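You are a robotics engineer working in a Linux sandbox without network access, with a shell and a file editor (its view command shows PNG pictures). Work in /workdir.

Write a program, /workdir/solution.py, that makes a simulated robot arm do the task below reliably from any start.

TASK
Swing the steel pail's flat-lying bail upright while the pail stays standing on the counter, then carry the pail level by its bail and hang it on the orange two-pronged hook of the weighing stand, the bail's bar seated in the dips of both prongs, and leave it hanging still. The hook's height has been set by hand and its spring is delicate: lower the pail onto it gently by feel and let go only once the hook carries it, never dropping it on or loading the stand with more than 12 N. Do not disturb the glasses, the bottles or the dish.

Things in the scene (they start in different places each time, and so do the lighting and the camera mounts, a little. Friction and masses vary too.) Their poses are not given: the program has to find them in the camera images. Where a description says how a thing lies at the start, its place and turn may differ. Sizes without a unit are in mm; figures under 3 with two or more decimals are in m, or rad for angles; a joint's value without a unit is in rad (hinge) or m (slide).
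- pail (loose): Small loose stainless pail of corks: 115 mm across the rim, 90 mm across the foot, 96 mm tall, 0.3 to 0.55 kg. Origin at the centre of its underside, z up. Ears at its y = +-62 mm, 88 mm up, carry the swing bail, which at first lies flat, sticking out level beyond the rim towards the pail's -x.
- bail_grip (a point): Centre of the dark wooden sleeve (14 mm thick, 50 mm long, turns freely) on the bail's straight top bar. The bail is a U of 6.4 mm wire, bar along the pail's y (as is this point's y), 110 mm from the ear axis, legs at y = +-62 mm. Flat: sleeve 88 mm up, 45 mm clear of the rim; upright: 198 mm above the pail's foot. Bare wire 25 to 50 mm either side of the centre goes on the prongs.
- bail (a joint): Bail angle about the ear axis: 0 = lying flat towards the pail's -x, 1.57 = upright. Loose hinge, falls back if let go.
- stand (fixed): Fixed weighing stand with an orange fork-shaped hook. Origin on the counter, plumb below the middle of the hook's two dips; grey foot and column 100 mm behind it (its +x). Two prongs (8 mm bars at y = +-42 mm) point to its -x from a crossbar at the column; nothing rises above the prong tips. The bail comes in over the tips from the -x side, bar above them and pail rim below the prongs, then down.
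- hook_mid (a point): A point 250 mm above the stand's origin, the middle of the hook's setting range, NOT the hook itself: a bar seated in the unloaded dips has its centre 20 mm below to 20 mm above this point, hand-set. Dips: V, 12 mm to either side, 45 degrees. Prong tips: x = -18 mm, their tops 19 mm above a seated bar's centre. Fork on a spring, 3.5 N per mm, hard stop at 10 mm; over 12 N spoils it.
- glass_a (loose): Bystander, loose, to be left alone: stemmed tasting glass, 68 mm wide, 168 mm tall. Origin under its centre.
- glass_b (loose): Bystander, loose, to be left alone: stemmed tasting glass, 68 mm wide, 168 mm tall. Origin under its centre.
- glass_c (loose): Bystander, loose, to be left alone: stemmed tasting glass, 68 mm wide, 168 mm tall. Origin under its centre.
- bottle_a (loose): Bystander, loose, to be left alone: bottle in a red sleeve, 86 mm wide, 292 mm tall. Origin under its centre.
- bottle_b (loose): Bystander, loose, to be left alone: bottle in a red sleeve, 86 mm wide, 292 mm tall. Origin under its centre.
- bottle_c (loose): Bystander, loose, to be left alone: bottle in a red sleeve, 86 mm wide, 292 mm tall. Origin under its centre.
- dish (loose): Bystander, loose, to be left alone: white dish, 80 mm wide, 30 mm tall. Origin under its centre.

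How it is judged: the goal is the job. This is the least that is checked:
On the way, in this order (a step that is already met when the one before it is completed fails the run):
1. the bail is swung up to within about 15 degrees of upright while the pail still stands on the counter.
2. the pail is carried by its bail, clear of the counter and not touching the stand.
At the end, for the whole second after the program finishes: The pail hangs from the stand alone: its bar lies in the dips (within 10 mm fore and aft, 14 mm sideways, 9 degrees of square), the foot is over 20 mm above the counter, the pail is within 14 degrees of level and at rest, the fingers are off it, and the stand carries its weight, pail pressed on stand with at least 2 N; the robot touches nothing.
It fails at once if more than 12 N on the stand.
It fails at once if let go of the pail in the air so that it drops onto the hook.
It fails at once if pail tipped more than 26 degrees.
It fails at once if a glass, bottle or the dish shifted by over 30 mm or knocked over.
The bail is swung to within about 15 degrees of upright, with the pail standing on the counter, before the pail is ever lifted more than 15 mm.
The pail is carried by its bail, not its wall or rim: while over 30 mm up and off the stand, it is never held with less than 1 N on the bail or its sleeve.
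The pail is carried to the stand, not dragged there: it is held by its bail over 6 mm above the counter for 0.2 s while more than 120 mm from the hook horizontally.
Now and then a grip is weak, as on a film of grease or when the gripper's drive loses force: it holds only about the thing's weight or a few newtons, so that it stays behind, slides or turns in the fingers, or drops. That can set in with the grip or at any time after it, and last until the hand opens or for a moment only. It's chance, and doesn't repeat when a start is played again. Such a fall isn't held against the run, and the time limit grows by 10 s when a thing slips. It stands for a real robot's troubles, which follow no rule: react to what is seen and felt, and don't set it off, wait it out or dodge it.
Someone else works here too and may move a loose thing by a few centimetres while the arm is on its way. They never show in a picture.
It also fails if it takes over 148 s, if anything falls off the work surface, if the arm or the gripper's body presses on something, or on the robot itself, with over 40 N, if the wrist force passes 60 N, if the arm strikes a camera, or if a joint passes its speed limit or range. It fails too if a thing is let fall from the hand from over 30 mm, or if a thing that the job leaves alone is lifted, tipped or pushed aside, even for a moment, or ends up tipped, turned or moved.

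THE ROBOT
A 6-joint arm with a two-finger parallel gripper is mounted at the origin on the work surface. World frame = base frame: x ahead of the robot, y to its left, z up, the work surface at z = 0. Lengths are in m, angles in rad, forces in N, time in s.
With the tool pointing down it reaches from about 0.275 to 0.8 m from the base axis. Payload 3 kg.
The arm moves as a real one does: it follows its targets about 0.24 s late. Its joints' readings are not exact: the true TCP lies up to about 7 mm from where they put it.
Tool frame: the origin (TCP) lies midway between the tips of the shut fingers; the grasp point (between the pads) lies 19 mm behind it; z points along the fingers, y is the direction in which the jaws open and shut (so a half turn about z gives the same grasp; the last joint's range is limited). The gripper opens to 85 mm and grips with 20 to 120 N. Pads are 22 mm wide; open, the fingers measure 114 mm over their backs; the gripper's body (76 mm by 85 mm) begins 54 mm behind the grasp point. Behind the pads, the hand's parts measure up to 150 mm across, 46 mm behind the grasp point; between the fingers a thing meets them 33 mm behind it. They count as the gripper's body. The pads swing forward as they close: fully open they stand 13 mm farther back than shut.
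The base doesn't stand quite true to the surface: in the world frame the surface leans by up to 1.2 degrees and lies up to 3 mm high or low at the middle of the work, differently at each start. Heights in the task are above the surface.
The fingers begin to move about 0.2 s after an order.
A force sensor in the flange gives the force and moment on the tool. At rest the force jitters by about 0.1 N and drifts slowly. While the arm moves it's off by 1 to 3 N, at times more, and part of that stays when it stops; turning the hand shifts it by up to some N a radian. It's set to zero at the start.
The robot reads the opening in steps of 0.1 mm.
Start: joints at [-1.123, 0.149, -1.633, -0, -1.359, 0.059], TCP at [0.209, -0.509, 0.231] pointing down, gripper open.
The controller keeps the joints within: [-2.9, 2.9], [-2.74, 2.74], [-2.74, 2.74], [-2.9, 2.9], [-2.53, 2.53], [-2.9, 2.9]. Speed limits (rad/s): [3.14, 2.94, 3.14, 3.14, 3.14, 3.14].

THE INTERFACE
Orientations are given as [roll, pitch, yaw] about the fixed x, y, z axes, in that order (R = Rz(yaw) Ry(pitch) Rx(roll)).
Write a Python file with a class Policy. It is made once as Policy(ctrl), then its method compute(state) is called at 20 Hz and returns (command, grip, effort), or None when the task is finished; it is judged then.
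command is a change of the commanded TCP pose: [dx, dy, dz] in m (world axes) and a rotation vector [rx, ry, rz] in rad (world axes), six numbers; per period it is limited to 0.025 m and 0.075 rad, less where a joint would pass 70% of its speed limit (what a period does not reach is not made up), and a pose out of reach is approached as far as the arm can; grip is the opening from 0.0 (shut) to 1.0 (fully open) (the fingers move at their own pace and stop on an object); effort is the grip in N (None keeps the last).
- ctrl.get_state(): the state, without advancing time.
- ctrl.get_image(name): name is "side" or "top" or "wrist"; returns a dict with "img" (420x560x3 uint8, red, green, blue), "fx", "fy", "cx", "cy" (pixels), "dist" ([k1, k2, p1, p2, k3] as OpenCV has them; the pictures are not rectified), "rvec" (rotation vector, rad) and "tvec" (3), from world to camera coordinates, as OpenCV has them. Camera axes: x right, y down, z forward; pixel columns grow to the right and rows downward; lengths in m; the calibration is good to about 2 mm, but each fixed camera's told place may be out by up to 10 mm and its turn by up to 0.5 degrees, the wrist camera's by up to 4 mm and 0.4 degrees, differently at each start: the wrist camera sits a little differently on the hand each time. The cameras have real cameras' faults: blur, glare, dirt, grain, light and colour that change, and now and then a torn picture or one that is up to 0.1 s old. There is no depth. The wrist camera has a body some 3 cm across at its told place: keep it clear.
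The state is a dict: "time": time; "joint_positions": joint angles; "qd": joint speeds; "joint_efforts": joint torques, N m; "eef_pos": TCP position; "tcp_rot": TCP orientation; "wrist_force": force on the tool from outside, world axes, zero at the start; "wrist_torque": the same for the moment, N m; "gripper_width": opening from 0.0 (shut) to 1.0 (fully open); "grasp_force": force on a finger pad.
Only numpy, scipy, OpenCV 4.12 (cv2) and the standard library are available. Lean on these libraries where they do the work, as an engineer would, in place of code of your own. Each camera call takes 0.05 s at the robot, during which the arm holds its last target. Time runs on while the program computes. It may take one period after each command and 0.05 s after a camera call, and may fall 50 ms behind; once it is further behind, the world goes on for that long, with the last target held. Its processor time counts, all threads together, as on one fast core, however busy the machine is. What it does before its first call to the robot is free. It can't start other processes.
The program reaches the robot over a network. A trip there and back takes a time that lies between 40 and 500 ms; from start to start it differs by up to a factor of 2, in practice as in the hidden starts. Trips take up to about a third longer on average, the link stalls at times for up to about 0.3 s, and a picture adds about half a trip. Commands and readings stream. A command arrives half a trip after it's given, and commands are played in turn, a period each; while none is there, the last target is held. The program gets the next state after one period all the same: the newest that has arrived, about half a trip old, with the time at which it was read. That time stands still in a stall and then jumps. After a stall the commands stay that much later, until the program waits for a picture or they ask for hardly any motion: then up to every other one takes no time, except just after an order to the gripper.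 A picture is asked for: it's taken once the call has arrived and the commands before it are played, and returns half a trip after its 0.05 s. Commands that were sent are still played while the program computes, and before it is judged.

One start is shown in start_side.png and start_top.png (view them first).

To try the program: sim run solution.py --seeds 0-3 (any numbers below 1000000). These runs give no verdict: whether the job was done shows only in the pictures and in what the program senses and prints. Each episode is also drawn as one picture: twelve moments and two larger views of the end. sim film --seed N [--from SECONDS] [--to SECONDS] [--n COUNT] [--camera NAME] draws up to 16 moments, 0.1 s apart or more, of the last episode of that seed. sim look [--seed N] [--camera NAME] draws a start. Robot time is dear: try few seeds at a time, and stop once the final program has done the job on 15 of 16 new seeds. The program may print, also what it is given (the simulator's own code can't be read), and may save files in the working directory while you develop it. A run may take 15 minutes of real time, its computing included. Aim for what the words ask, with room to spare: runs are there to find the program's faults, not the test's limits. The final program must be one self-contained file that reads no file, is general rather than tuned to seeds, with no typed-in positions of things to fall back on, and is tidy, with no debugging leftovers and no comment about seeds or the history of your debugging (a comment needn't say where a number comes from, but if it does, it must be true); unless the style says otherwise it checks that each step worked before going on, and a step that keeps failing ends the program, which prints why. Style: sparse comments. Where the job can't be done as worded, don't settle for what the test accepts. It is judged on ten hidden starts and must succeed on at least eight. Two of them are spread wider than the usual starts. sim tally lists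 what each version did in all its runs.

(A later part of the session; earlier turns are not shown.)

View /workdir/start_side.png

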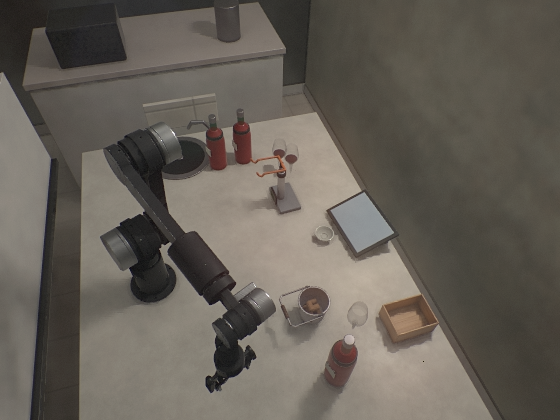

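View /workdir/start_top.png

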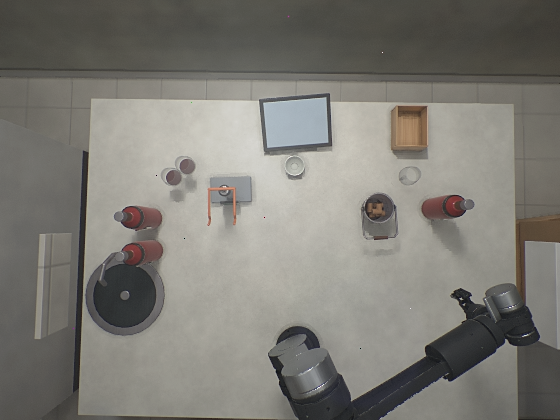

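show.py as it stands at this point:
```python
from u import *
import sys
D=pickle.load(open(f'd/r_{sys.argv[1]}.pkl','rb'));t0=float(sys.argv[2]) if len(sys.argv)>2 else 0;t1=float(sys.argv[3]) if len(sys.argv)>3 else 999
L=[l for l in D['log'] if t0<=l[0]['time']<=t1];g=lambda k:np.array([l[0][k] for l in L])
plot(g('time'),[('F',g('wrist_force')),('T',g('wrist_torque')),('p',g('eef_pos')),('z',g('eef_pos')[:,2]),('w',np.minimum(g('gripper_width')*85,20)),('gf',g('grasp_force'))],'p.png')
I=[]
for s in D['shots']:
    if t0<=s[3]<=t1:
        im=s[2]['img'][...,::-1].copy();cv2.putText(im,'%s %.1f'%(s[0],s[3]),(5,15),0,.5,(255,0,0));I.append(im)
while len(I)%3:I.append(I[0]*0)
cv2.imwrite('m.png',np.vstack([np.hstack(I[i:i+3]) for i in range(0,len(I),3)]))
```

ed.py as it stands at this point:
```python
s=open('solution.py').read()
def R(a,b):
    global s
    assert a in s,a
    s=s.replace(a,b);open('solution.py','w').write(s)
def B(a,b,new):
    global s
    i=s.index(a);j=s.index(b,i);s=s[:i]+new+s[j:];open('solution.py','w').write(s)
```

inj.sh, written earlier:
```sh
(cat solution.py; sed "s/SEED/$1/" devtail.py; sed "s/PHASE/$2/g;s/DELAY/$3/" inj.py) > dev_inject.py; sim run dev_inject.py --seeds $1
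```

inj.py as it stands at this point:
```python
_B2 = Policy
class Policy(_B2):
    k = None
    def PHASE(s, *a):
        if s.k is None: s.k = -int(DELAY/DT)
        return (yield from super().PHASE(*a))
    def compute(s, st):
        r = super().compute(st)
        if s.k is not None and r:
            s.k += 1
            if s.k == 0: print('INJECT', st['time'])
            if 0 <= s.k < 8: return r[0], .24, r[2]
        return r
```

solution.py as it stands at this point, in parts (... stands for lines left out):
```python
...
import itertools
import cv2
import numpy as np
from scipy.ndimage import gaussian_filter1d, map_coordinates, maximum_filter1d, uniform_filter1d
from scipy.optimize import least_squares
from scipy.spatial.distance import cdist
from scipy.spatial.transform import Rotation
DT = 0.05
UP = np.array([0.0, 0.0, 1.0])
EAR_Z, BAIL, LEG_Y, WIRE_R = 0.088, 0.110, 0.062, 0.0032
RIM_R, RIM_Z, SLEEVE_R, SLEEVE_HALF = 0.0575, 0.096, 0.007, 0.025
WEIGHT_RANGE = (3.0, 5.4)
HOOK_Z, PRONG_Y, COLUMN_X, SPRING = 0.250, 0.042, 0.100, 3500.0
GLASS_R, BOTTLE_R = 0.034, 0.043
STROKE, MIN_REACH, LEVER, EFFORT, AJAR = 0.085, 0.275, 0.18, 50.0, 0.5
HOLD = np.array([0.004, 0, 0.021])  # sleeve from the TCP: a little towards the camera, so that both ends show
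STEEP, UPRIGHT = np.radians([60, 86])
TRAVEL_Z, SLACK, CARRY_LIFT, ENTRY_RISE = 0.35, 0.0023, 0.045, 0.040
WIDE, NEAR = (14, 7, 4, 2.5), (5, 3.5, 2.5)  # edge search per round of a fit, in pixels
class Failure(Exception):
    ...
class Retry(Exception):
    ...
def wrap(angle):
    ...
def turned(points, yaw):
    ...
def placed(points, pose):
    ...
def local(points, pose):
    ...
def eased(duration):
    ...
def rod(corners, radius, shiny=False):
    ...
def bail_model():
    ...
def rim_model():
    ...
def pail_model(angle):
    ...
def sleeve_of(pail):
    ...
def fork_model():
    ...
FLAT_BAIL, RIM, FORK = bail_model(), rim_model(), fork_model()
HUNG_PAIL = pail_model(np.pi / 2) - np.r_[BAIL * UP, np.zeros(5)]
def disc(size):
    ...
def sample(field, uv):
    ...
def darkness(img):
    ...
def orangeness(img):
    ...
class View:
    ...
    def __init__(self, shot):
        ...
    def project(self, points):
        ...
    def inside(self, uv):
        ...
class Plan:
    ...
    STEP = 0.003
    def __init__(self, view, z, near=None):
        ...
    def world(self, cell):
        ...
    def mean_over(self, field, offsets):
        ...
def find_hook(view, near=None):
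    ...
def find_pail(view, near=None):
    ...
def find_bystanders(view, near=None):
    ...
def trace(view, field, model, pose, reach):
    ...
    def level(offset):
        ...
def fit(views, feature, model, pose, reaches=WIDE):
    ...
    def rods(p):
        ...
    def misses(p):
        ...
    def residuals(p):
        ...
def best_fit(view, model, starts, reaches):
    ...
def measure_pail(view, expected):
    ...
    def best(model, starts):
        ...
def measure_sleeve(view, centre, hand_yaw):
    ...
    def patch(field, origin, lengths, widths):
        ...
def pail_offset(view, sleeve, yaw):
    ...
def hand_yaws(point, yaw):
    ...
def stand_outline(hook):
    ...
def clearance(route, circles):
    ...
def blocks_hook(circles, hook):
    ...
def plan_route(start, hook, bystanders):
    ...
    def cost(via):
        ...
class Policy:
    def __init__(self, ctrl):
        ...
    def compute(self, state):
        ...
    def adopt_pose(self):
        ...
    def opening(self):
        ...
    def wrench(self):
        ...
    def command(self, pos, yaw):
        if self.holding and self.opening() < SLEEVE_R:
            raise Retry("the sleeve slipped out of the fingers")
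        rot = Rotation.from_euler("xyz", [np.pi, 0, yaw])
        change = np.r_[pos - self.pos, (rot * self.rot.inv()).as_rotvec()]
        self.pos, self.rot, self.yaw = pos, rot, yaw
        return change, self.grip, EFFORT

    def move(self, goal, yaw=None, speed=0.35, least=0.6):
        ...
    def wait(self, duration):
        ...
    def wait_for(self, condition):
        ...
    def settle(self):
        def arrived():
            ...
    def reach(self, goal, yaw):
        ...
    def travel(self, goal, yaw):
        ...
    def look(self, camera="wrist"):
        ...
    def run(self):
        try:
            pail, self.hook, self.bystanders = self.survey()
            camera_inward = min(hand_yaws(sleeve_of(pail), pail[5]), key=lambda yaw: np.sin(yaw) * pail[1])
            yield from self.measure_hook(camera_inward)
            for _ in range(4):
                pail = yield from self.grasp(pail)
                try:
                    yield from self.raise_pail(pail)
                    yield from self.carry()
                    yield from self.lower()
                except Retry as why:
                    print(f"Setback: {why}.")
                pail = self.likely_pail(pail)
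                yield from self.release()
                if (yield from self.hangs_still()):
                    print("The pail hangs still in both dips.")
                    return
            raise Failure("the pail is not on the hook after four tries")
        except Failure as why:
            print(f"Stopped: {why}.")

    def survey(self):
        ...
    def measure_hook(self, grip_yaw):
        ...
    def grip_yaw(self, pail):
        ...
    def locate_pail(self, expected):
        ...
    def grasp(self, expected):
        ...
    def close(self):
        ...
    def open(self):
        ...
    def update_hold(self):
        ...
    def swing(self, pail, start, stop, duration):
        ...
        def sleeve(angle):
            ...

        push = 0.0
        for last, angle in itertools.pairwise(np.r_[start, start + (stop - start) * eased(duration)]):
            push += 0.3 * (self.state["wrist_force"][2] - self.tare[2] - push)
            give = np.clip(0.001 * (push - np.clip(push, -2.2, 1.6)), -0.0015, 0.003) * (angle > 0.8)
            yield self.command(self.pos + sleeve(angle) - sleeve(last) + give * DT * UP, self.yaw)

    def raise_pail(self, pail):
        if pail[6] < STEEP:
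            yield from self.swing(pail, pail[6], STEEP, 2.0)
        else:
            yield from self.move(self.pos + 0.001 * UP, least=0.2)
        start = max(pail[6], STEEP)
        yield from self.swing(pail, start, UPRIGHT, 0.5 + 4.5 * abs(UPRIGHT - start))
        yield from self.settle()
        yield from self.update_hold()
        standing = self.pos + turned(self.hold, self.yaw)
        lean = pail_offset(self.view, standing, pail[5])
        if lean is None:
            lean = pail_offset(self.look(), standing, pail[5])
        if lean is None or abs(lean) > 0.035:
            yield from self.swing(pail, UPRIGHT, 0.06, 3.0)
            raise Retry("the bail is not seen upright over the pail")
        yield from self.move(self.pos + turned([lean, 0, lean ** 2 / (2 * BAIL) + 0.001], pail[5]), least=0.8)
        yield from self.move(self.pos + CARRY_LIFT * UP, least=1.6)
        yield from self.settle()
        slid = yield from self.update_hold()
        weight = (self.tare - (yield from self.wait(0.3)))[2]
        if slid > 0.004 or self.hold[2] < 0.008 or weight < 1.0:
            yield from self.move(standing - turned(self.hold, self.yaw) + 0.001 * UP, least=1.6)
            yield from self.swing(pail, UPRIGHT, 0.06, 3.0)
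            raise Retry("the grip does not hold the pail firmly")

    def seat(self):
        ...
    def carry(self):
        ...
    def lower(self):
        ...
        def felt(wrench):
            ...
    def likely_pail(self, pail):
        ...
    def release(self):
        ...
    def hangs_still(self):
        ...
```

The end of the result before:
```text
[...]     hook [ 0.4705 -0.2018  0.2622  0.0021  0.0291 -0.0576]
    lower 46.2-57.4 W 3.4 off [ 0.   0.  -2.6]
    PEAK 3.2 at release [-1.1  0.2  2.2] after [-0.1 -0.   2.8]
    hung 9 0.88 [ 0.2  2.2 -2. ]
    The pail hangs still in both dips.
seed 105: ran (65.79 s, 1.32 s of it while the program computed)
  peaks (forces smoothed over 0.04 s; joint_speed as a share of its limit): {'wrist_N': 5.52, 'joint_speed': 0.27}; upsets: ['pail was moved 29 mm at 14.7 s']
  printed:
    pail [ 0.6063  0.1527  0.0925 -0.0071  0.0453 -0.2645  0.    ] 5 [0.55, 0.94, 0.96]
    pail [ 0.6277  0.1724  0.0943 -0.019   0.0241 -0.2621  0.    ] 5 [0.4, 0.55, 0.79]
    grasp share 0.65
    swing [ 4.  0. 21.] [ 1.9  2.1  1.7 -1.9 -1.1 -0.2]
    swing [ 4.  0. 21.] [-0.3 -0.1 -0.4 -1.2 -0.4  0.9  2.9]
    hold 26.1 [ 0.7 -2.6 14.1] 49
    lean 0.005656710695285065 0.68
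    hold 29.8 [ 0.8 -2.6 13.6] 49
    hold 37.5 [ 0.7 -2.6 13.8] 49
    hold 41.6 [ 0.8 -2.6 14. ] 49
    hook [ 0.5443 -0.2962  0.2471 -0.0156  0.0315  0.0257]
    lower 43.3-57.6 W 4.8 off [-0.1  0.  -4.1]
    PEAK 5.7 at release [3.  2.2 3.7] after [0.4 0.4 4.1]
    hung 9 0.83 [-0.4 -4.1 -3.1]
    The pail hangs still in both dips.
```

```bash
cd /workdir; python3 show.py 105 14 63; sed -i 's/return r\[0\], .24/return r[0], .4/' inj.py
(bash inj.sh 106 raise_pail 1.2; bash inj.sh 107 raise_pail 7.4; bash inj.sh 108 carry 7.5
(cat solution.py; sed "s/SEED/109/" devtail.py; cat <<'E'
_B2 = Policy
class Policy(_B2):
    k = 0
    def update_hold(s):
        s.k += 1; r = yield from super().update_hold()
        return .005 if s.k == 2 else r
E
) > dev_inject.py; sim run dev_inject.py --seeds 109 ) | grep -v -e '^1 run'
```

View /workdir/m.png

```text
seed 106: stopped at 35.03 s: the force at the wrist passed 60 N (35.03 s, 1.21 s of it while the program computed)
  peaks (forces smoothed over 0.04 s; joint_speed as a share of its limit): {'wrist_N': 60.03, 'joint_speed': 0.22}
  printed:
    pail [ 0.5163 -0.1268  0.0884 -0.0011  0.0079 -0.0452  0.    ] 3 [0.4, 0.95, 0.95]
    pail [ 0.5168 -0.127   0.0889  0.0172  0.0068 -0.0445  0.    ] 5 [0.42, 0.92, 0.92]
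    grasp share 0.69
    INJECT 23.6
    swing [ 4.  0. 21.] [ 2.9  3.2  3.  -0.3 -0.5  0.5]
    swing [ 4.  0. 21.] [ 0.7  0.6 -0.   0.9 -0.1  1.1  1.1]
    hold 28.4 [5.  0.1 2.9] 49
    lean 0.027828650970177123 0.62
    hold 32.6 [4.4 0.1 2.4] 49
seed 106 drawn, picture: /workdir/pics/film_23_106.png
seed 107: ran (85.46 s, 3.13 s of it while the program computed)
  peaks (forces smoothed over 0.04 s; joint_speed as a share of its limit): {'wrist_N': 16.51, 'joint_speed': 0.24}
  printed:
    pail [ 0.558   0.0983  0.0881 -0.0008  0.0182 -0.1123  0.    ] 4 [0.4, 0.92, 0.92]
    pail [ 0.5577  0.0995  0.089  -0.0135  0.0097 -0.1097  0.    ] 5 [0.54, 0.82, 0.82]
    grasp share 0.59
    swing [ 4.  0. 21.] [ 0.7  0.8 -0.1 -1.4 -2.1  0.3]
    swing [ 4.  0. 21.] [-0.4 -1.2 -0.9 -1.3 -2.3 -1.8 -3.7]
    hold 23.9 [ 1.9 -0.4 17.1] 49
    lean 0.0018840785652758315 0.66
    INJECT 26.425
    Setback: the sleeve slipped out of the fingers.
    pail [ 0.5367  0.1073  0.0693 -0.0384  0.0059 -0.3115  1.5765] 32 [0.76, 0.8, 0.81]
    pail [ 0.5326  0.1032  0.086  -0.0053 -0.0086 -0.3016  1.587 ] 4 [0.41, 0.44, 0.83]
    grasp share 0.6
    swing [ 4.  0. 21.] [ 4.   4.4 19.3]
    hold 46.3 [ 1.8 -0.4 21. ] 49
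    lean 0.006240113490429064 0.68
    hold 52.6 [ 1.9 -0.4 21. ] 49
    hold 60.1 [ 1.7 -0.4 20.5] 49
    hold 64.2 [ 1.9 -0.4 21. ] 49
    hook [ 0.5774 -0.3007  0.2657 -0.0155  0.0334  0.2891]
    lower 65.9-77.7 W 4.1 off [ 0.5  0.  -2.4]
    PEAK 4.7 at release [ 1.9 -0.5  3.9] after [ 0.  -0.7  3.9]
    hung 9 0.87 [ 0.6 -2.1 -2.1]
    The pail hangs still in both dips.
seed 107 drawn, picture: /workdir/pics/film_24_107.png
seed 108: ran (98.1 s, 1.98 s of it while the program computed)
  peaks (forces smoothed over 0.04 s; joint_speed as a share of its limit): {'wrist_N': 5.64, 'joint_speed': 0.27}; upsets: ['pail was moved 27 mm at 11.7 s']
  printed:
    pail [ 0.4711  0.1913  0.0894  0.0027  0.0171 -0.0973  0.    ] 3 [0.43, 0.95, 0.95]
    pail [ 0.4708  0.1919  0.0911 -0.0063 -0.0005 -0.0959  0.    ] 4 [0.46, 0.86, 0.87]
    grasp share 0.62
    swing [ 4.  0. 21.] [ 1.6  1.7  0.7 -1.5 -0.5  0.2]
    swing [ 4.  0. 21.] [-0.1  0.2 -1.1 -2.9 -1.7  1.5  4.4]
    hold 24.8 [ 3.9  1.2 18.4] 49
    lean 0.00872158573059399 0.74
    hold 28.6 [ 4.1  1.2 18.7] 49
    hold 36.5 [ 3.9  1.2 18.4] 49
    INJECT 37.0333
    Setback: the sleeve slipped out of the fingers.
    hung 21 0.4 [ 8.   0.9 34.1]
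    pail [ 0.3937 -0.3617  0.0837  0.0009  0.0294  2.3724  0.    ] 2 [0.33, 0.97]
    pail [ 0.3976 -0.3623  0.0846 -0.0081  0.0325  2.3821  0.    ] 4 [0.52, 0.88, 0.88]
    grasp share 0.66
    swing [ 4.  0. 21.] [ 3.   2.9  3.  -0.7 -0.2  0.2]
    swing [ 4.  0. 21.] [ 0.5 -0.2  0.1  0.3  0.1  0.6  0.9]
    hold 65.6 [ 3.8  1.2 19. ] 49
    lean 0.004208999942492292 0.71
    hold 69.4 [ 3.7  1.2 19.3] 49
    hold 74.2 [ 3.7  1.2 19. ] 49
    hold 78.4 [ 4.4  1.2 19.8] 49
    hook [ 0.536  -0.315   0.2542 -0.0092  0.0094  0.2261]
    lower 80.1-90.2 W 3.3 off [ 1.  -0.   1.2]
    PEAK 4.1 at release [2.3 0.2 3. ] after [ 0.4 -1.1  4.3]
    hung 9 0.91 [-0.6 -0.6 -3.3]
    The pail hangs still in both dips.
seed 108 drawn, picture: /workdir/pics/film_25_108.png
seed 109: ran (95.74 s, 1.38 s of it while the program computed)
  peaks (forces smoothed over 0.04 s; joint_speed as a share of its limit): {'wrist_N': 20.31, 'joint_speed': 0.22}
  printed:
    pail [ 0.6589 -0.275   0.1011 -0.018   0.0037 -0.47    0.    ] 3 [0.42, 0.71, 0.93]
    pail [ 0.6586 -0.2744  0.1019 -0.0079 -0.0043 -0.4685  0.    ] 4 [0.49, 0.87, 0.87]
    grasp share 0.71
    swing [ 4.  0. 21.] [ 1.9  2.1  1.5  0.2 -0.8  0.5]
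    swing [ 4.  0. 21.] [ 0.7 -1.2 -1.9 -0.9 -1.7 -1.2 -2. ]
    hold 27.7 [ 3.  -2.9 17.2] 49
    lean 0.008040541393480455 0.71
    hold 31.7 [ 2.5 -3.  16.9] 49
    swing [ 2.5 -3.  16.9] [-4.2 -4.7 -4.  -3.3 13.7  2.1  1.4  0.2]
    Setback: the grip does not hold the pail firmly.
    pail [ 0.6619 -0.2771  0.1007 -0.0108  0.013  -0.4777  0.    ] 2 [0.97, 0.97]
    pail [ 0.6618 -0.2761  0.1019 -0.0084 -0.0041 -0.4724  0.    ] 4 [0.57, 0.88, 0.88]
    grasp share 0.62
    swing [ 4.  0. 21.] [ 2.7  2.7  2.2 -2.  -2.  -0. ]
    swing [ 4.  0. 21.] [ 0.2 -1.  -3.1 -2.8 -2.1  0.4  2.9]
    hold 56.6 [ 2.7 -3.1 17.2] 49
    lean 0.00786677370488592 0.75
    hold 60.8 [ 3.2 -3.  17.5] 49
    hold 69.3 [ 2.9 -3.  17.8] 49
    hold 73.8 [ 3.2 -3.  17.5] 49
    hook [ 0.4748  0.1661  0.2727 -0.0271  0.0164 -0.0046]
    lower 75.5-87.1 W 5.4 off [-0.3 -0.  -2.4]
    PEAK 6.0 at release [ 0.3 -0.8  5.7] after [0.4 0.1 5.2]
    hung 9 0.95 [ 0.5  0.1 -3.2]
    The pail hangs still in both dips.
seed 109 drawn, picture: /workdir/pics/film_26_109.png
```

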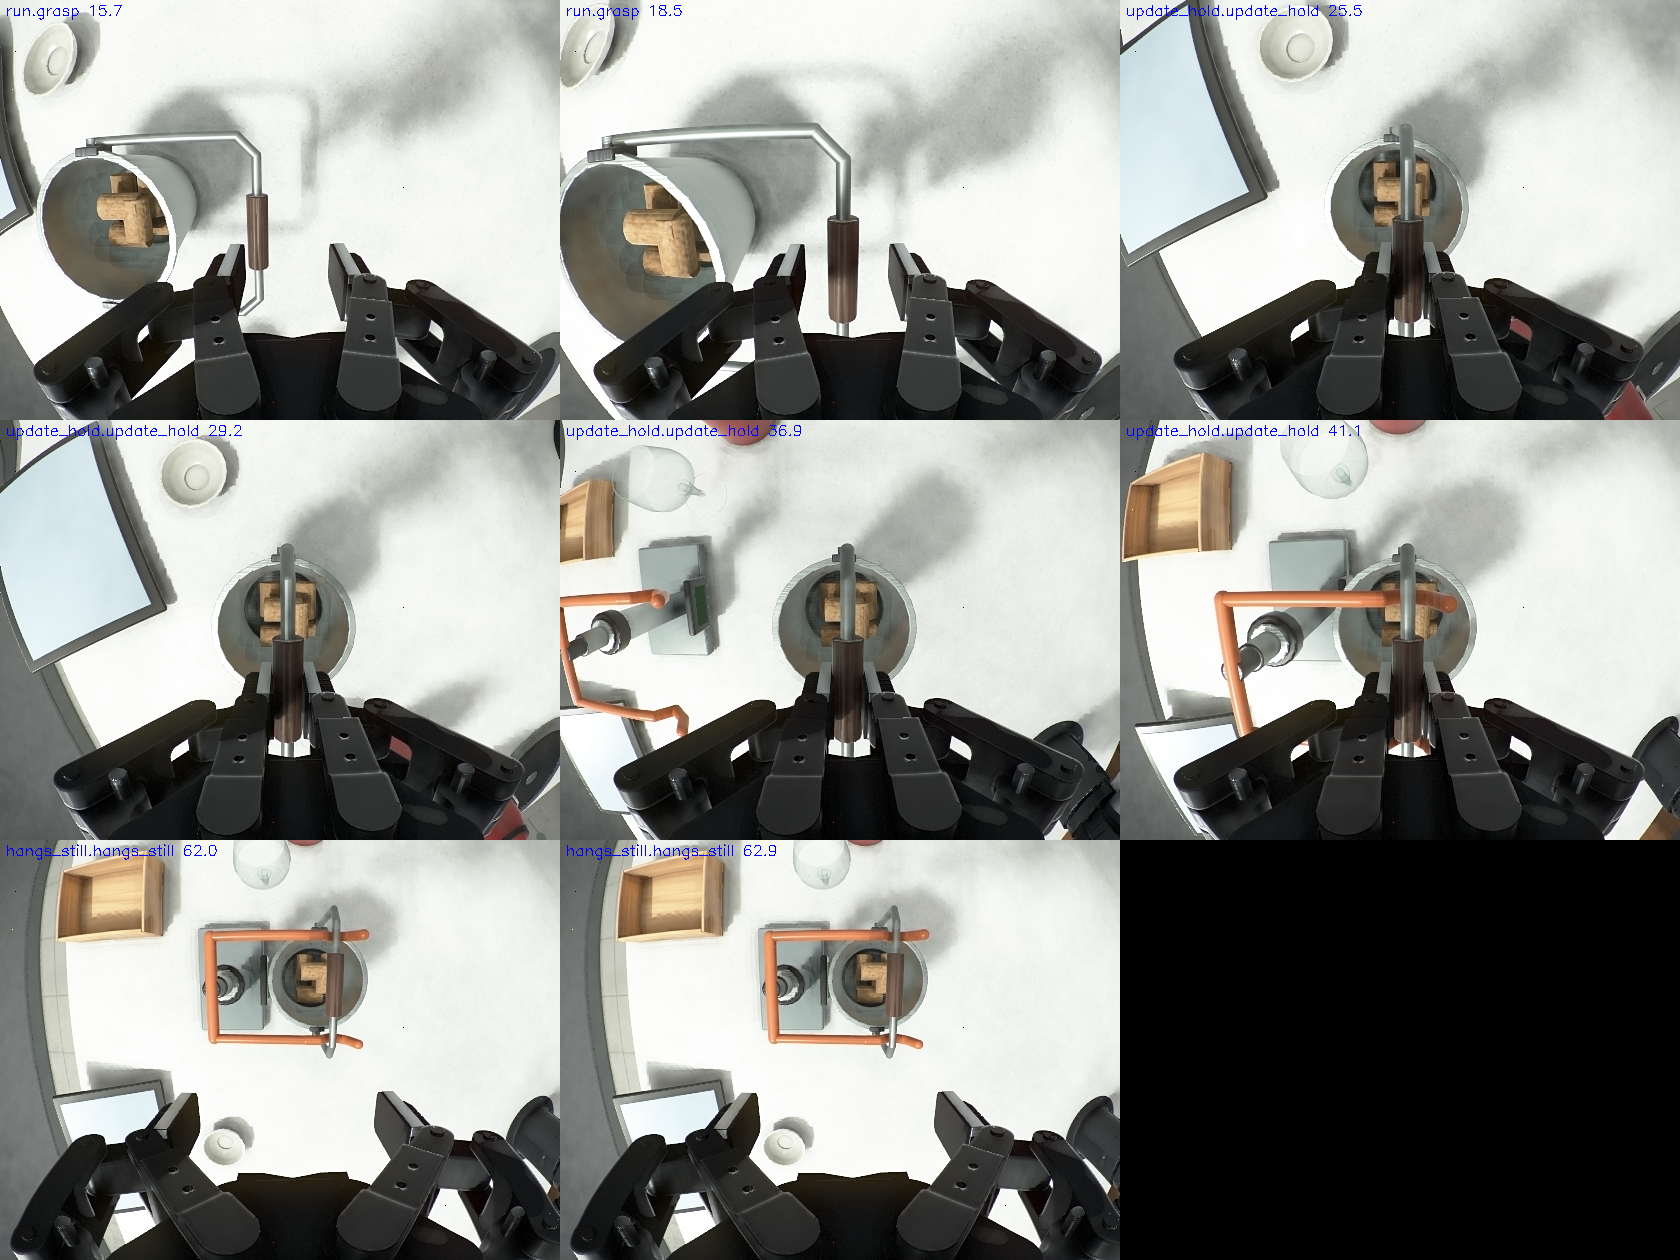

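```bash
cd /workdir; python3 - <<'E'
from ed import *
B("    def raise_pail(","    def seat(",'''    def raise_bail(self, pail):
        if pail[6] < STEEP:
            yield from self.swing(pail, pail[6], STEEP, 2.0)
        else:
            yield from self.move(self.pos + 0.0015 * UP, least=0.2)
        start = max(pail[6], STEEP)
        if abs(start - np.pi / 2) > 0.15:
            yield from self.swing(pail, start, UPRIGHT, 2.5)
        for _ in range(3):
            yield from self.settle()
            yield from self.update_hold()
            lean = pail_offset(self.view, self.pos + turned(self.hold, self.yaw), pail[5])
            if lean is None:
                continue
            yield from self.move(self.pos + turned([lean, 0, lean ** 2 / (2 * BAIL) + 0.001], pail[5]), least=0.8)
            if self.hold[2] < 0.008:
                yield from self.settle()
                raise Retry("the sleeve has slid to the fingertips")
            if abs(lean) < 0.025:
                return
        raise Failure("the bail is not seen upright over the pail")

    def lift(self):
        standing = self.pos + turned(self.hold, self.yaw)
        yield from self.move(self.pos + CARRY_LIFT * UP, least=1.6)
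        yield from self.settle()
        slid = yield from self.update_hold()
        weight = (self.tare - (yield from self.wait(0.3)))[2]
        if slid > 0.004 or weight < 1.0:
            yield from self.set_down(standing - turned(self.hold, self.yaw))
            raise Retry("the grip does not hold the pail firmly")

    def set_down(self, place):
        yield from self.move(place + 0.004 * UP, least=1.8)
        yield from self.settle()
        zero = yield from self.wait(0.4)
        load = 0.0
        while load < 2.0 and self.pos[2] > place[2] - 0.007:
            yield self.command(self.pos - 0.0012 * DT * UP, self.yaw)
            load += 0.5 * (self.state["wrist_force"][2] - zero[2] - load)

''')
R('''                    yield from self.raise_pail(pail)
''','''                    yield from self.raise_bail(pail)
                    yield from self.lift()
''')
R('''out of the fingers")
''','''out of the fingers")
        if self.holding and self.state["wrist_force"][2] - self.tare[2] > 35:
            raise Retry("the hand is pressing down on the bail")
''')
E
(bash inj.sh 106 raise_bail 1.2; bash inj.sh 110 raise_bail 0.7
(cat solution.py; sed "s/SEED/109/" devtail.py; cat <<'E'
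_B2 = Policy
class Policy(_B2):
    k = 0
    def update_hold(s):
        s.k += 1; r = yield from super().update_hold()
        return .005 if s.k == 2 else r
E
) > dev_inject.py; sim run dev_inject.py --seeds 109 ) | grep -v -e '^1 run'; sed -n '/^class Policy/,$p' solution.py; awk 'length>120' solution.py
```

```text
seed 106: ran (89.04 s, 1.61 s of it while the program computed)
  peaks (forces smoothed over 0.04 s; joint_speed as a share of its limit): {'wrist_N': 6.35, 'joint_speed': 0.22}
  printed:
    pail [ 0.5163 -0.1268  0.0884 -0.0005  0.0081 -0.0452  0.    ] 3 [0.42, 0.95, 0.95]
    pail [ 0.5168 -0.127   0.0889  0.0182  0.0064 -0.0445  0.    ] 5 [0.45, 0.91, 0.91]
    grasp share 0.68
    INJECT 23.5917
    swing [ 4.  0. 21.] [ 2.8  2.9  2.9 -0.3 -0.4  0.5]
    swing [ 4.  0. 21.] [ 0.2  0.3  0.2  0.9 -0.1  1.3  1.7]
    hold 28.5 [5.  0.1 2.9] 49
    lean 0.0197293958187356 0.58
    Setback: the sleeve has slid to the fingertips.
    pail [ 0.5828 -0.1297  0.0903 -0.0023  0.0148 -0.0498  0.    ] 3 [0.27, 0.42, 0.94]
    pail [ 0.5842 -0.1287  0.0901  0.017   0.0072 -0.044   0.    ] 5 [0.52, 0.9, 0.9]
    grasp share 0.7
    swing [ 4.  0. 21.] [ 2.6  2.9  2.4 -1.7  0.6  0.4]
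    swing [ 4.  0. 21.] [ 0.1 -1.  -2.  -1.4 -0.5  2.   5.4]
    hold 50.1 [ 3.8  0.1 17.3] 49
    lean 0.007702732368338634 0.71
    hold 54.2 [ 4.2  0.1 18.2] 49
    hold 61.1 [ 4.1  0.  18. ] 49
    hold 65.7 [ 4.1  0.  17.7] 49
    hook [ 0.5963  0.1477  0.2363  0.0047  0.011  -0.193 ]
    lower 67.5-79.8 W 5.6 off [ 0.1  0.  -0. ]
    PEAK 6.5 at release [ 3.1 -0.5  5.1] after [-0.1  0.8  5.8]
    hung 9 0.92 [-0.4  0.4 -2.7]
    The pail hangs still in both dips.
seed 106 drawn, picture: /workdir/pics/film_27_106.png
seed 110: ran (10.97 s, 0.75 s of it while the program computed)
  peaks (forces smoothed over 0.04 s; joint_speed as a share of its limit): {'wrist_N': 1.41, 'joint_speed': 0.24}
  printed:
    Stopped: a glass or bottle stands where the pail has to go, and must not be moved.
seed 110 drawn, picture: /workdir/pics/film_28_110.png
seed 109: ran (97.77 s, 4.24 s of it while the program computed)
  peaks (forces smoothed over 0.04 s; joint_speed as a share of its limit): {'wrist_N': 5.66, 'joint_speed': 0.22}
  printed:
    pail [ 0.6589 -0.2749  0.1011 -0.0199  0.0039 -0.4699  0.    ] 3 [0.19, 0.73, 0.92]
    pail [ 0.6586 -0.2744  0.1019 -0.0093 -0.0054 -0.4685  0.    ] 4 [0.47, 0.86, 0.86]
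    grasp share 0.66
    swing [ 4.  0. 21.] [ 1.7  1.6  1.8 -2.7 -1.5  0.2]
    swing [ 4.  0. 21.] [-0.4 -1.4 -2.  -2.6 -2.7 -1.6 -2. ]
    hold 27.9 [ 3.4 -2.9 17.8] 49
    lean 0.007835859338438474 0.77
    hold 32.1 [ 3.  -3.  17.6] 49
    Setback: the grip does not hold the pail firmly.
    pail [ 0.6658 -0.2848  0.0855  0.0372  0.0121 -0.475   1.5296] 34 [0.73, 0.73, 0.74]
    pail [ 0.6624 -0.2785  0.0989  0.0452 -0.0158 -0.4653  1.5663] 34 [0.75, 0.77, 0.8]
    grasp share 0.67
    hold 56.9 [10.1 -3.1 21. ] 49
    lean 0.004581630652346565 0.73
    hold 61.0 [10.1 -3.3 21. ] 49
    hold 69.5 [10.7 -3.2 21. ] 49
    hold 74.0 [10.5 -3.1 21. ] 49
    hook [ 0.4749  0.1661  0.2727 -0.0261  0.0167 -0.0045]
    lower 75.9-89.2 W 5.3 off [-0.1 -0.  -4.8]
    PEAK 6.3 at release [ 1.4 -2.   5.5] after [ 0.4 -0.6  5. ]
    hung 9 0.93 [ 0.4  0.1 -3.7]
    The pail hangs still in both dips.
seed 109 drawn, picture: /workdir/pics/film_29_109.png
class Policy:
    def __init__(self, ctrl):
        self.ctrl = ctrl
        self.state = ctrl.get_state()
        self.adopt_pose()
        self.grip = 1.0
        self.holding = False
        self.hook = self.hang_yaw = self.bystanders = None
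        self.view = self.hold = self.tare = None
        self.midlines = []
        self.steps = self.run()

    def compute(self, state):
        self.state = state
        return next(self.steps, None)

    def adopt_pose(self):
        self.pos = np.array(self.state["eef_pos"])
        self.rot = Rotation.from_euler("xyz", self.state["tcp_rot"])
        joints = self.state["joint_positions"]
        unwrapped = joints[0] - joints[5]
        self.yaw = unwrapped + wrap(self.state["tcp_rot"][2] - unwrapped)

    def opening(self):
        return self.state["gripper_width"] * STROKE

    def wrench(self):
        return np.r_[self.state["wrist_force"], self.state["wrist_torque"]]

    def command(self, pos, yaw):
        if self.holding and self.opening() < SLEEVE_R:
            raise Retry("the sleeve slipped out of the fingers")
        if self.holding and self.state["wrist_force"][2] - self.tare[2] > 35:
            raise Retry("the hand is pressing down on the bail")
        rot = Rotation.from_euler("xyz", [np.pi, 0, yaw])
        change = np.r_[pos - self.pos, (rot * self.rot.inv()).as_rotvec()]
        self.pos, self.rot, self.yaw = pos, rot, yaw
        return change, self.grip, EFFORT

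    def move(self, goal, yaw=None, speed=0.35, least=0.6):
        start, start_yaw = self.pos, self.yaw
        turn = 0.0 if yaw is None else yaw - start_yaw
        length = max(np.linalg.norm(goal - start), 0.28 * abs(turn))
        if length > 1e-4:
            for u in eased(max(1.875 * length / speed, least)):
                yield self.command(start + u * (goal - start), start_yaw + u * turn)

    def wait(self, duration):
        """Holds still and returns the mean force and moment."""
        readings = []
        for _ in range(round(duration / DT)):
            yield self.command(self.pos, self.yaw)
            readings.append(self.wrench())
        return np.mean(readings, axis=0)

    def wait_for(self, condition):
        for _ in range(round(3 / DT)):
            yield self.command(self.pos, self.yaw)
            if condition():
                return True
        return False

    def settle(self):
        def arrived():
            return np.linalg.norm(self.state["eef_pos"] - self.pos) < 0.002 and np.abs(self.state["qd"]).max() < 0.015

        if not (yield from self.wait_for(arrived)):
            self.adopt_pose()

    def reach(self, goal, yaw):
        yield from self.move(goal, yaw, speed=0.15)
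        yield from self.settle()

    def travel(self, goal, yaw):
        """Goes to a point by way of a height that clears everything on the counter."""
        yield from self.move(np.append(self.pos[:2], max(self.pos[2], TRAVEL_Z)))
        yield from self.move(np.append(goal[:2], max(goal[2], TRAVEL_Z)), yaw)
        yield from self.move(goal)
        yield from self.settle()

    def look(self, camera="wrist"):
        self.view = View(self.ctrl.get_image(camera))
        return self.view

    def run(self):
        try:
            pail, self.hook, self.bystanders = self.survey()
            camera_inward = min(hand_yaws(sleeve_of(pail), pail[5]), key=lambda yaw: np.sin(yaw) * pail[1])
            yield from self.measure_hook(camera_inward)
            for _ in range(4):
                pail = yield from self.grasp(pail)
                try:
                    yield from self.raise_bail(pail)
                    yield from self.lift()
                    yield from self.carry()
                    yield from self.lower()
                except Retry as why:
                    print(f"Setback: {why}.")
                pail = self.likely_pail(pail)
                yield from self.release()
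                if (yield from self.hangs_still()):
                    print("The pail hangs still in both dips.")
                    return
            raise Failure("the pail is not on the hook after four tries")
        except Failure as why:
            print(f"Stopped: {why}.")

    def survey(self):
        for _ in range(4):
            top = self.look("top")
            (centre, pails), hook = find_pail(top), find_hook(top)
            if pails and hook is not None:
                found = find_bystanders(top)
                own = np.array([centre, placed([COLUMN_X, 0, 0], hook)])
                return pails[0], hook, found[cdist(found[:, :2], own[:, :2]).min(1) > 0.075]
        raise Failure("the top camera does not show the pail and the hook")

    def measure_hook(self, grip_yaw):
        """Measures the hook until two views agree, with the hand turned as it will be for hanging."""
        hook = self.hook
        quarter = min(hand_yaws(hook, hook[5]), key=lambda yaw: abs(yaw - grip_yaw)) - hook[5]
        earlier = None
        for aside in (-0.09, 0.0, -0.06, -0.02, -0.08, -0.01):
            yaw = hook[5] + quarter
            yield from self.travel(placed([0.02, 0, 0.1], hook) + turned([aside, 0, 0], yaw), yaw)
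            view = self.look()
            pose, share = fit([view], orangeness, FORK, hook, (40, 20) + WIDE)
            if share < 0.7 and (rough := find_hook(view, hook)) is not None:
                pose, share = fit([view], orangeness, FORK, rough)
            if share < 0.7:
                continue
            if earlier is not None and np.linalg.norm(pose[:3] - hook[:3]) < 0.004:
                self.hook, _ = fit([earlier, view], orangeness, FORK, pose, NEAR)
                self.hang_yaw = self.hook[5] + quarter
                if all(blocks_hook(found, self.hook) for found in (self.bystanders, find_bystanders(view, hook))):
                    raise Failure("a glass or bottle stands where the pail has to go, and must not be moved")
                return
            hook, earlier = pose, view
        raise Failure("the wrist camera cannot measure the hook")

    def grip_yaw(self, pail):
        return min(hand_yaws(sleeve_of(pail), pail[5]), key=lambda yaw: abs(yaw - self.yaw))

    def locate_pail(self, expected):
        for aside, height in ((-0.03, 0.13), (-0.09, 0.2), (0.0, 0.17), (-0.05, 0.24)):
            yaw = self.grip_yaw(expected)
            above = np.append(placed([-0.06, 0, 0], expected)[:2], sleeve_of(expected)[2] + height)
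            above[:2] *= max(1, MIN_REACH / np.hypot(*above[:2]))
            yield from self.travel(above + turned([aside, 0, 0], yaw), yaw)
            if (pail := measure_pail(self.look(), expected)) is not None:
                return pail
        raise Failure("the wrist camera finds no standing pail")

    def grasp(self, expected):
        """Grips the sleeve, looking again at each stage since the pail may be moved meanwhile."""
        pail = yield from self.locate_pail(expected)
        for _ in range(6):
            if clearance([sleeve_of(pail), pail], stand_outline(self.hook)[:4]) < -0.005:
                raise Failure("the pail is too far under the hook to lift it by its bail")
            if np.hypot(*sleeve_of(pail)[:2]) < MIN_REACH - 0.04:
                raise Failure("the bail lies too near the robot's base")
            self.grip, yaw = AJAR, self.grip_yaw(pail)
            hover = sleeve_of(pail) + turned([-0.025, 0, 0.04], yaw)
            yield from (self.travel if abs(yaw - self.yaw) > 1 else self.reach)(hover, yaw)
            if (seen := measure_pail(self.look(), pail)) is None:
                pail = yield from self.locate_pail(pail)
                continue
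            shift = np.linalg.norm(sleeve_of(seen) - sleeve_of(pail))
            pail, yaw = seen, yaw + wrap(2 * (seen[5] - pail[5])) / 2
            if shift > 0.008:
                yield from self.move(sleeve_of(pail) + 0.03 * UP, yaw)
            yield from self.reach(sleeve_of(pail) - turned(HOLD, yaw), yaw)
            seen, share = fit([self.look()], darkness, pail_model(pail[6]), pail, NEAR)
            if share > 0.45 and np.linalg.norm((sleeve_of(seen) - sleeve_of(pail))[:2]) < 0.005:
                self.hold = HOLD
                self.tare = yield from self.wait(0.3)
                if (yield from self.close()):
                    return pail
                yield from self.open()
            yield from self.move(self.pos + 0.06 * UP)
        raise Failure("the sleeve cannot be gripped")

    def close(self):
        self.grip = 0.0
        yield from self.wait_for(lambda: self.opening() < 0.018)
        yield from self.wait(0.3)
        self.holding = SLEEVE_R < self.opening() < 0.018
        return self.holding

    def open(self):
        self.grip, self.holding = AJAR, False
        if not (yield from self.wait_for(lambda: self.opening() > 0.9 * AJAR * STROKE)):
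            raise Failure("the gripper does not open")

    def update_hold(self):
        """Measures where the sleeve sits in the hand and returns how far it has slid."""
        for _ in range(3):
            centre = measure_sleeve(self.look(), self.pos + turned(self.hold, self.yaw), self.yaw)
            yield from self.wait(DT)
            if centre is not None:
                x, y, z = turned(centre - self.pos, -self.yaw)
                self.midlines.append(y)
                before, self.hold = self.hold, np.array([x, np.median(self.midlines), min(z, HOLD[2])])
                return np.linalg.norm(self.hold - before)
        raise Failure("the sleeve does not show in the hand")

    def swing(self, pail, start, stop, duration):
        """Leads the sleeve round the ears, giving way up or down so that the pail keeps standing."""
        def sleeve(angle):
            return sleeve_of(np.r_[pail[:3], 0, np.clip(pail[4], -0.015, 0.035), pail[5], angle]) + SLACK * np.sin(angle) * UP

        push = 0.0
        for last, angle in itertools.pairwise(np.r_[start, start + (stop - start) * eased(duration)]):
            push += 0.3 * (self.state["wrist_force"][2] - self.tare[2] - push)
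            give = np.clip(0.001 * (push - np.clip(push, -2.2, 1.6)), -0.0015, 0.003) * (angle > 0.8)
            yield self.command(self.pos + sleeve(angle) - sleeve(last) + give * DT * UP, self.yaw)

    def raise_bail(self, pail):
        if pail[6] < STEEP:
            yield from self.swing(pail, pail[6], STEEP, 2.0)
        else:
            yield from self.move(self.pos + 0.0015 * UP, least=0.2)
        start = max(pail[6], STEEP)
        if abs(start - np.pi / 2) > 0.15:
            yield from self.swing(pail, start, UPRIGHT, 2.5)
        for _ in range(3):
            yield from self.settle()
            yield from self.update_hold()
            lean = pail_offset(self.view, self.pos + turned(self.hold, self.yaw), pail[5])
            if lean is None:
                continue
            yield from self.move(self.pos + turned([lean, 0, lean ** 2 / (2 * BAIL) + 0.001], pail[5]), least=0.8)
            if self.hold[2] < 0.008:
                yield from self.settle()
                raise Retry("the sleeve has slid to the fingertips")
            if abs(lean) < 0.025:
                return
        raise Failure("the bail is not seen upright over the pail")

    def lift(self):
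        standing = self.pos + turned(self.hold, self.yaw)
        yield from self.move(self.pos + CARRY_LIFT * UP, least=1.6)
        yield from self.settle()
        slid = yield from self.update_hold()
        weight = (self.tare - (yield from self.wait(0.3)))[2]
        if slid > 0.004 or weight < 1.0:
            yield from self.set_down(standing - turned(self.hold, self.yaw))
            raise Retry("the grip does not hold the pail firmly")

    def set_down(self, place):
        yield from self.move(place + 0.004 * UP, least=1.8)
        yield from self.settle()
        zero = yield from self.wait(0.4)
        load = 0.0
        while load < 2.0 and self.pos[2] > place[2] - 0.007:
            yield self.command(self.pos - 0.0012 * DT * UP, self.yaw)
            load += 0.5 * (self.state["wrist_force"][2] - zero[2] - load)

    def seat(self):
        """Where the hand is when the bar just meets the dips."""
        return self.hook[:3] - turned(self.hold, self.hang_yaw)

    def carry(self):
        via, stop = plan_route(self.pos, self.hook, self.bystanders)
        yield from self.move(via, speed=0.25, least=1.8)
        yield from self.move(stop, self.hang_yaw, speed=0.25, least=1.8)
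        yield from self.move(np.append(stop[:2], self.seat()[2] + ENTRY_RISE), least=1.0)
        yield from self.settle()
        if (yield from self.update_hold()) > 0.003:
            yield from self.move(np.append(stop[:2], self.seat()[2] + ENTRY_RISE))
        yield from self.move(self.seat() + ENTRY_RISE * UP, least=2.0)
        yield from self.move(self.seat() + 0.018 * UP, least=0.9)
        yield from self.settle()
        yield from self.update_hold()
        yield from self.move(self.seat() + 0.007 * UP, least=1.4)
        yield from self.settle()

    def lower(self):
        """Creeps down until the hook has the weight, giving way to the flanks of the dips."""
        ahead = turned([1, 0, 0], self.hook[5])
        yield from self.wait(0.3)
        zero = yield from self.wait(0.5)
        enough = 0.8 * np.clip(self.tare[2] - zero[2], *WEIGHT_RANGE)

        def felt(wrench):
            # In motion the moment shows a sideways push more clearly than the force does.
            return np.array([wrench[2] - zero[2], (wrench - zero)[3:] @ np.cross(ahead, UP) / LEVER])

        load = side = 0.0
        touched = False
        for _ in range(round(45 / DT)):
            if np.linalg.norm(self.pos - self.seat()) > 0.015:
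                raise Failure("the hook is not felt where it was seen")
            if load > enough:
                load, side = felt((yield from self.wait(0.25)))
                if load > enough:
                    return
            touched = touched or load > 1.5 or abs(side) > 0.4
            sink = (0.0005 if touched else 0.001) * np.clip(1.5 - abs(side), 0.3, 1)
            give = np.clip(0.0004 * (side - np.clip(side, -0.2, 0.2)), -0.0003, 0.0003)
            if np.sign(give) * (self.pos - self.state["eef_pos"]) @ ahead > 0.0005:
                give = 0.0  # the joints are sticking: don't wind them up
            yield self.command(self.pos + DT * (give * ahead - sink * UP), self.yaw)
            load, side = 0.65 * np.array([load, side]) + 0.35 * felt(self.wrench())
        raise Failure("the hook does not take the pail's weight")

    def likely_pail(self, pail):
        """Where to look first if the pail has just left the hand; its bail may still be standing."""
        here = self.state["eef_pos"]
        if here[2] < pail[2] + BAIL:
            return np.r_[pail[:6], np.pi / 2]
        yaw = self.hook[5] + wrap(2 * (self.state["tcp_rot"][2] - self.hang_yaw)) / 2
        return np.r_[here[:2], pail[2], 0, 0, yaw, np.pi / 2]

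    def release(self):
        yield from self.open()
        yield from self.move(self.pos + 0.07 * UP, least=1.2)
        self.grip = 1.0

    def hangs_still(self):
        if np.linalg.norm(self.pos[:2] - self.hook[:2]) > 0.06:
            return False
        yield from self.travel(placed([0.04, 0, 0.1], self.hook) + turned([-0.05, 0, 0], self.hang_yaw), self.hang_yaw)
        starts = [np.r_[placed([0, y, -0.002], self.hook), 0, 0, self.hook[5]] for y in (-0.007, 0, 0.007)]
        poses = []
        for _ in range(7):
            pose, share = best_fit(self.look(), HUNG_PAIL, starts, NEAR)
            seated = np.all(np.abs(local(pose[:3], self.hook)) < [0.006, 0.012, 0.008])
            if share > 0.62 and seated and np.abs(pose[3:] - self.hook[3:]).max() < 0.12:
                poses.append(pose)
            if len(poses) >= 3 and np.ptp(poses[-3:], axis=0)[4] < 0.012:
                return True
            yield from self.wait(0.3)
        if poses:
            raise Failure("the pail is on the hook but is not seen to come to rest")
        return False
    wires = [rod([(-BAIL, s * SLEEVE_HALF, 0), (-BAIL, s * 0.050, 0), (0.012 - BAIL, s * LEG_Y, 0), (-0.02, s * LEG_Y, 0)],
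    pose, share = best_fit(view, HUNG_PAIL, [np.r_[sleeve, 0, pitch, yaw] for pitch in np.arange(-0.3, 0.11, 0.05)], NEAR)
            return sleeve_of(np.r_[pail[:3], 0, np.clip(pail[4], -0.015, 0.035), pail[5], angle]) + SLACK * np.sin(angle) * UP
```

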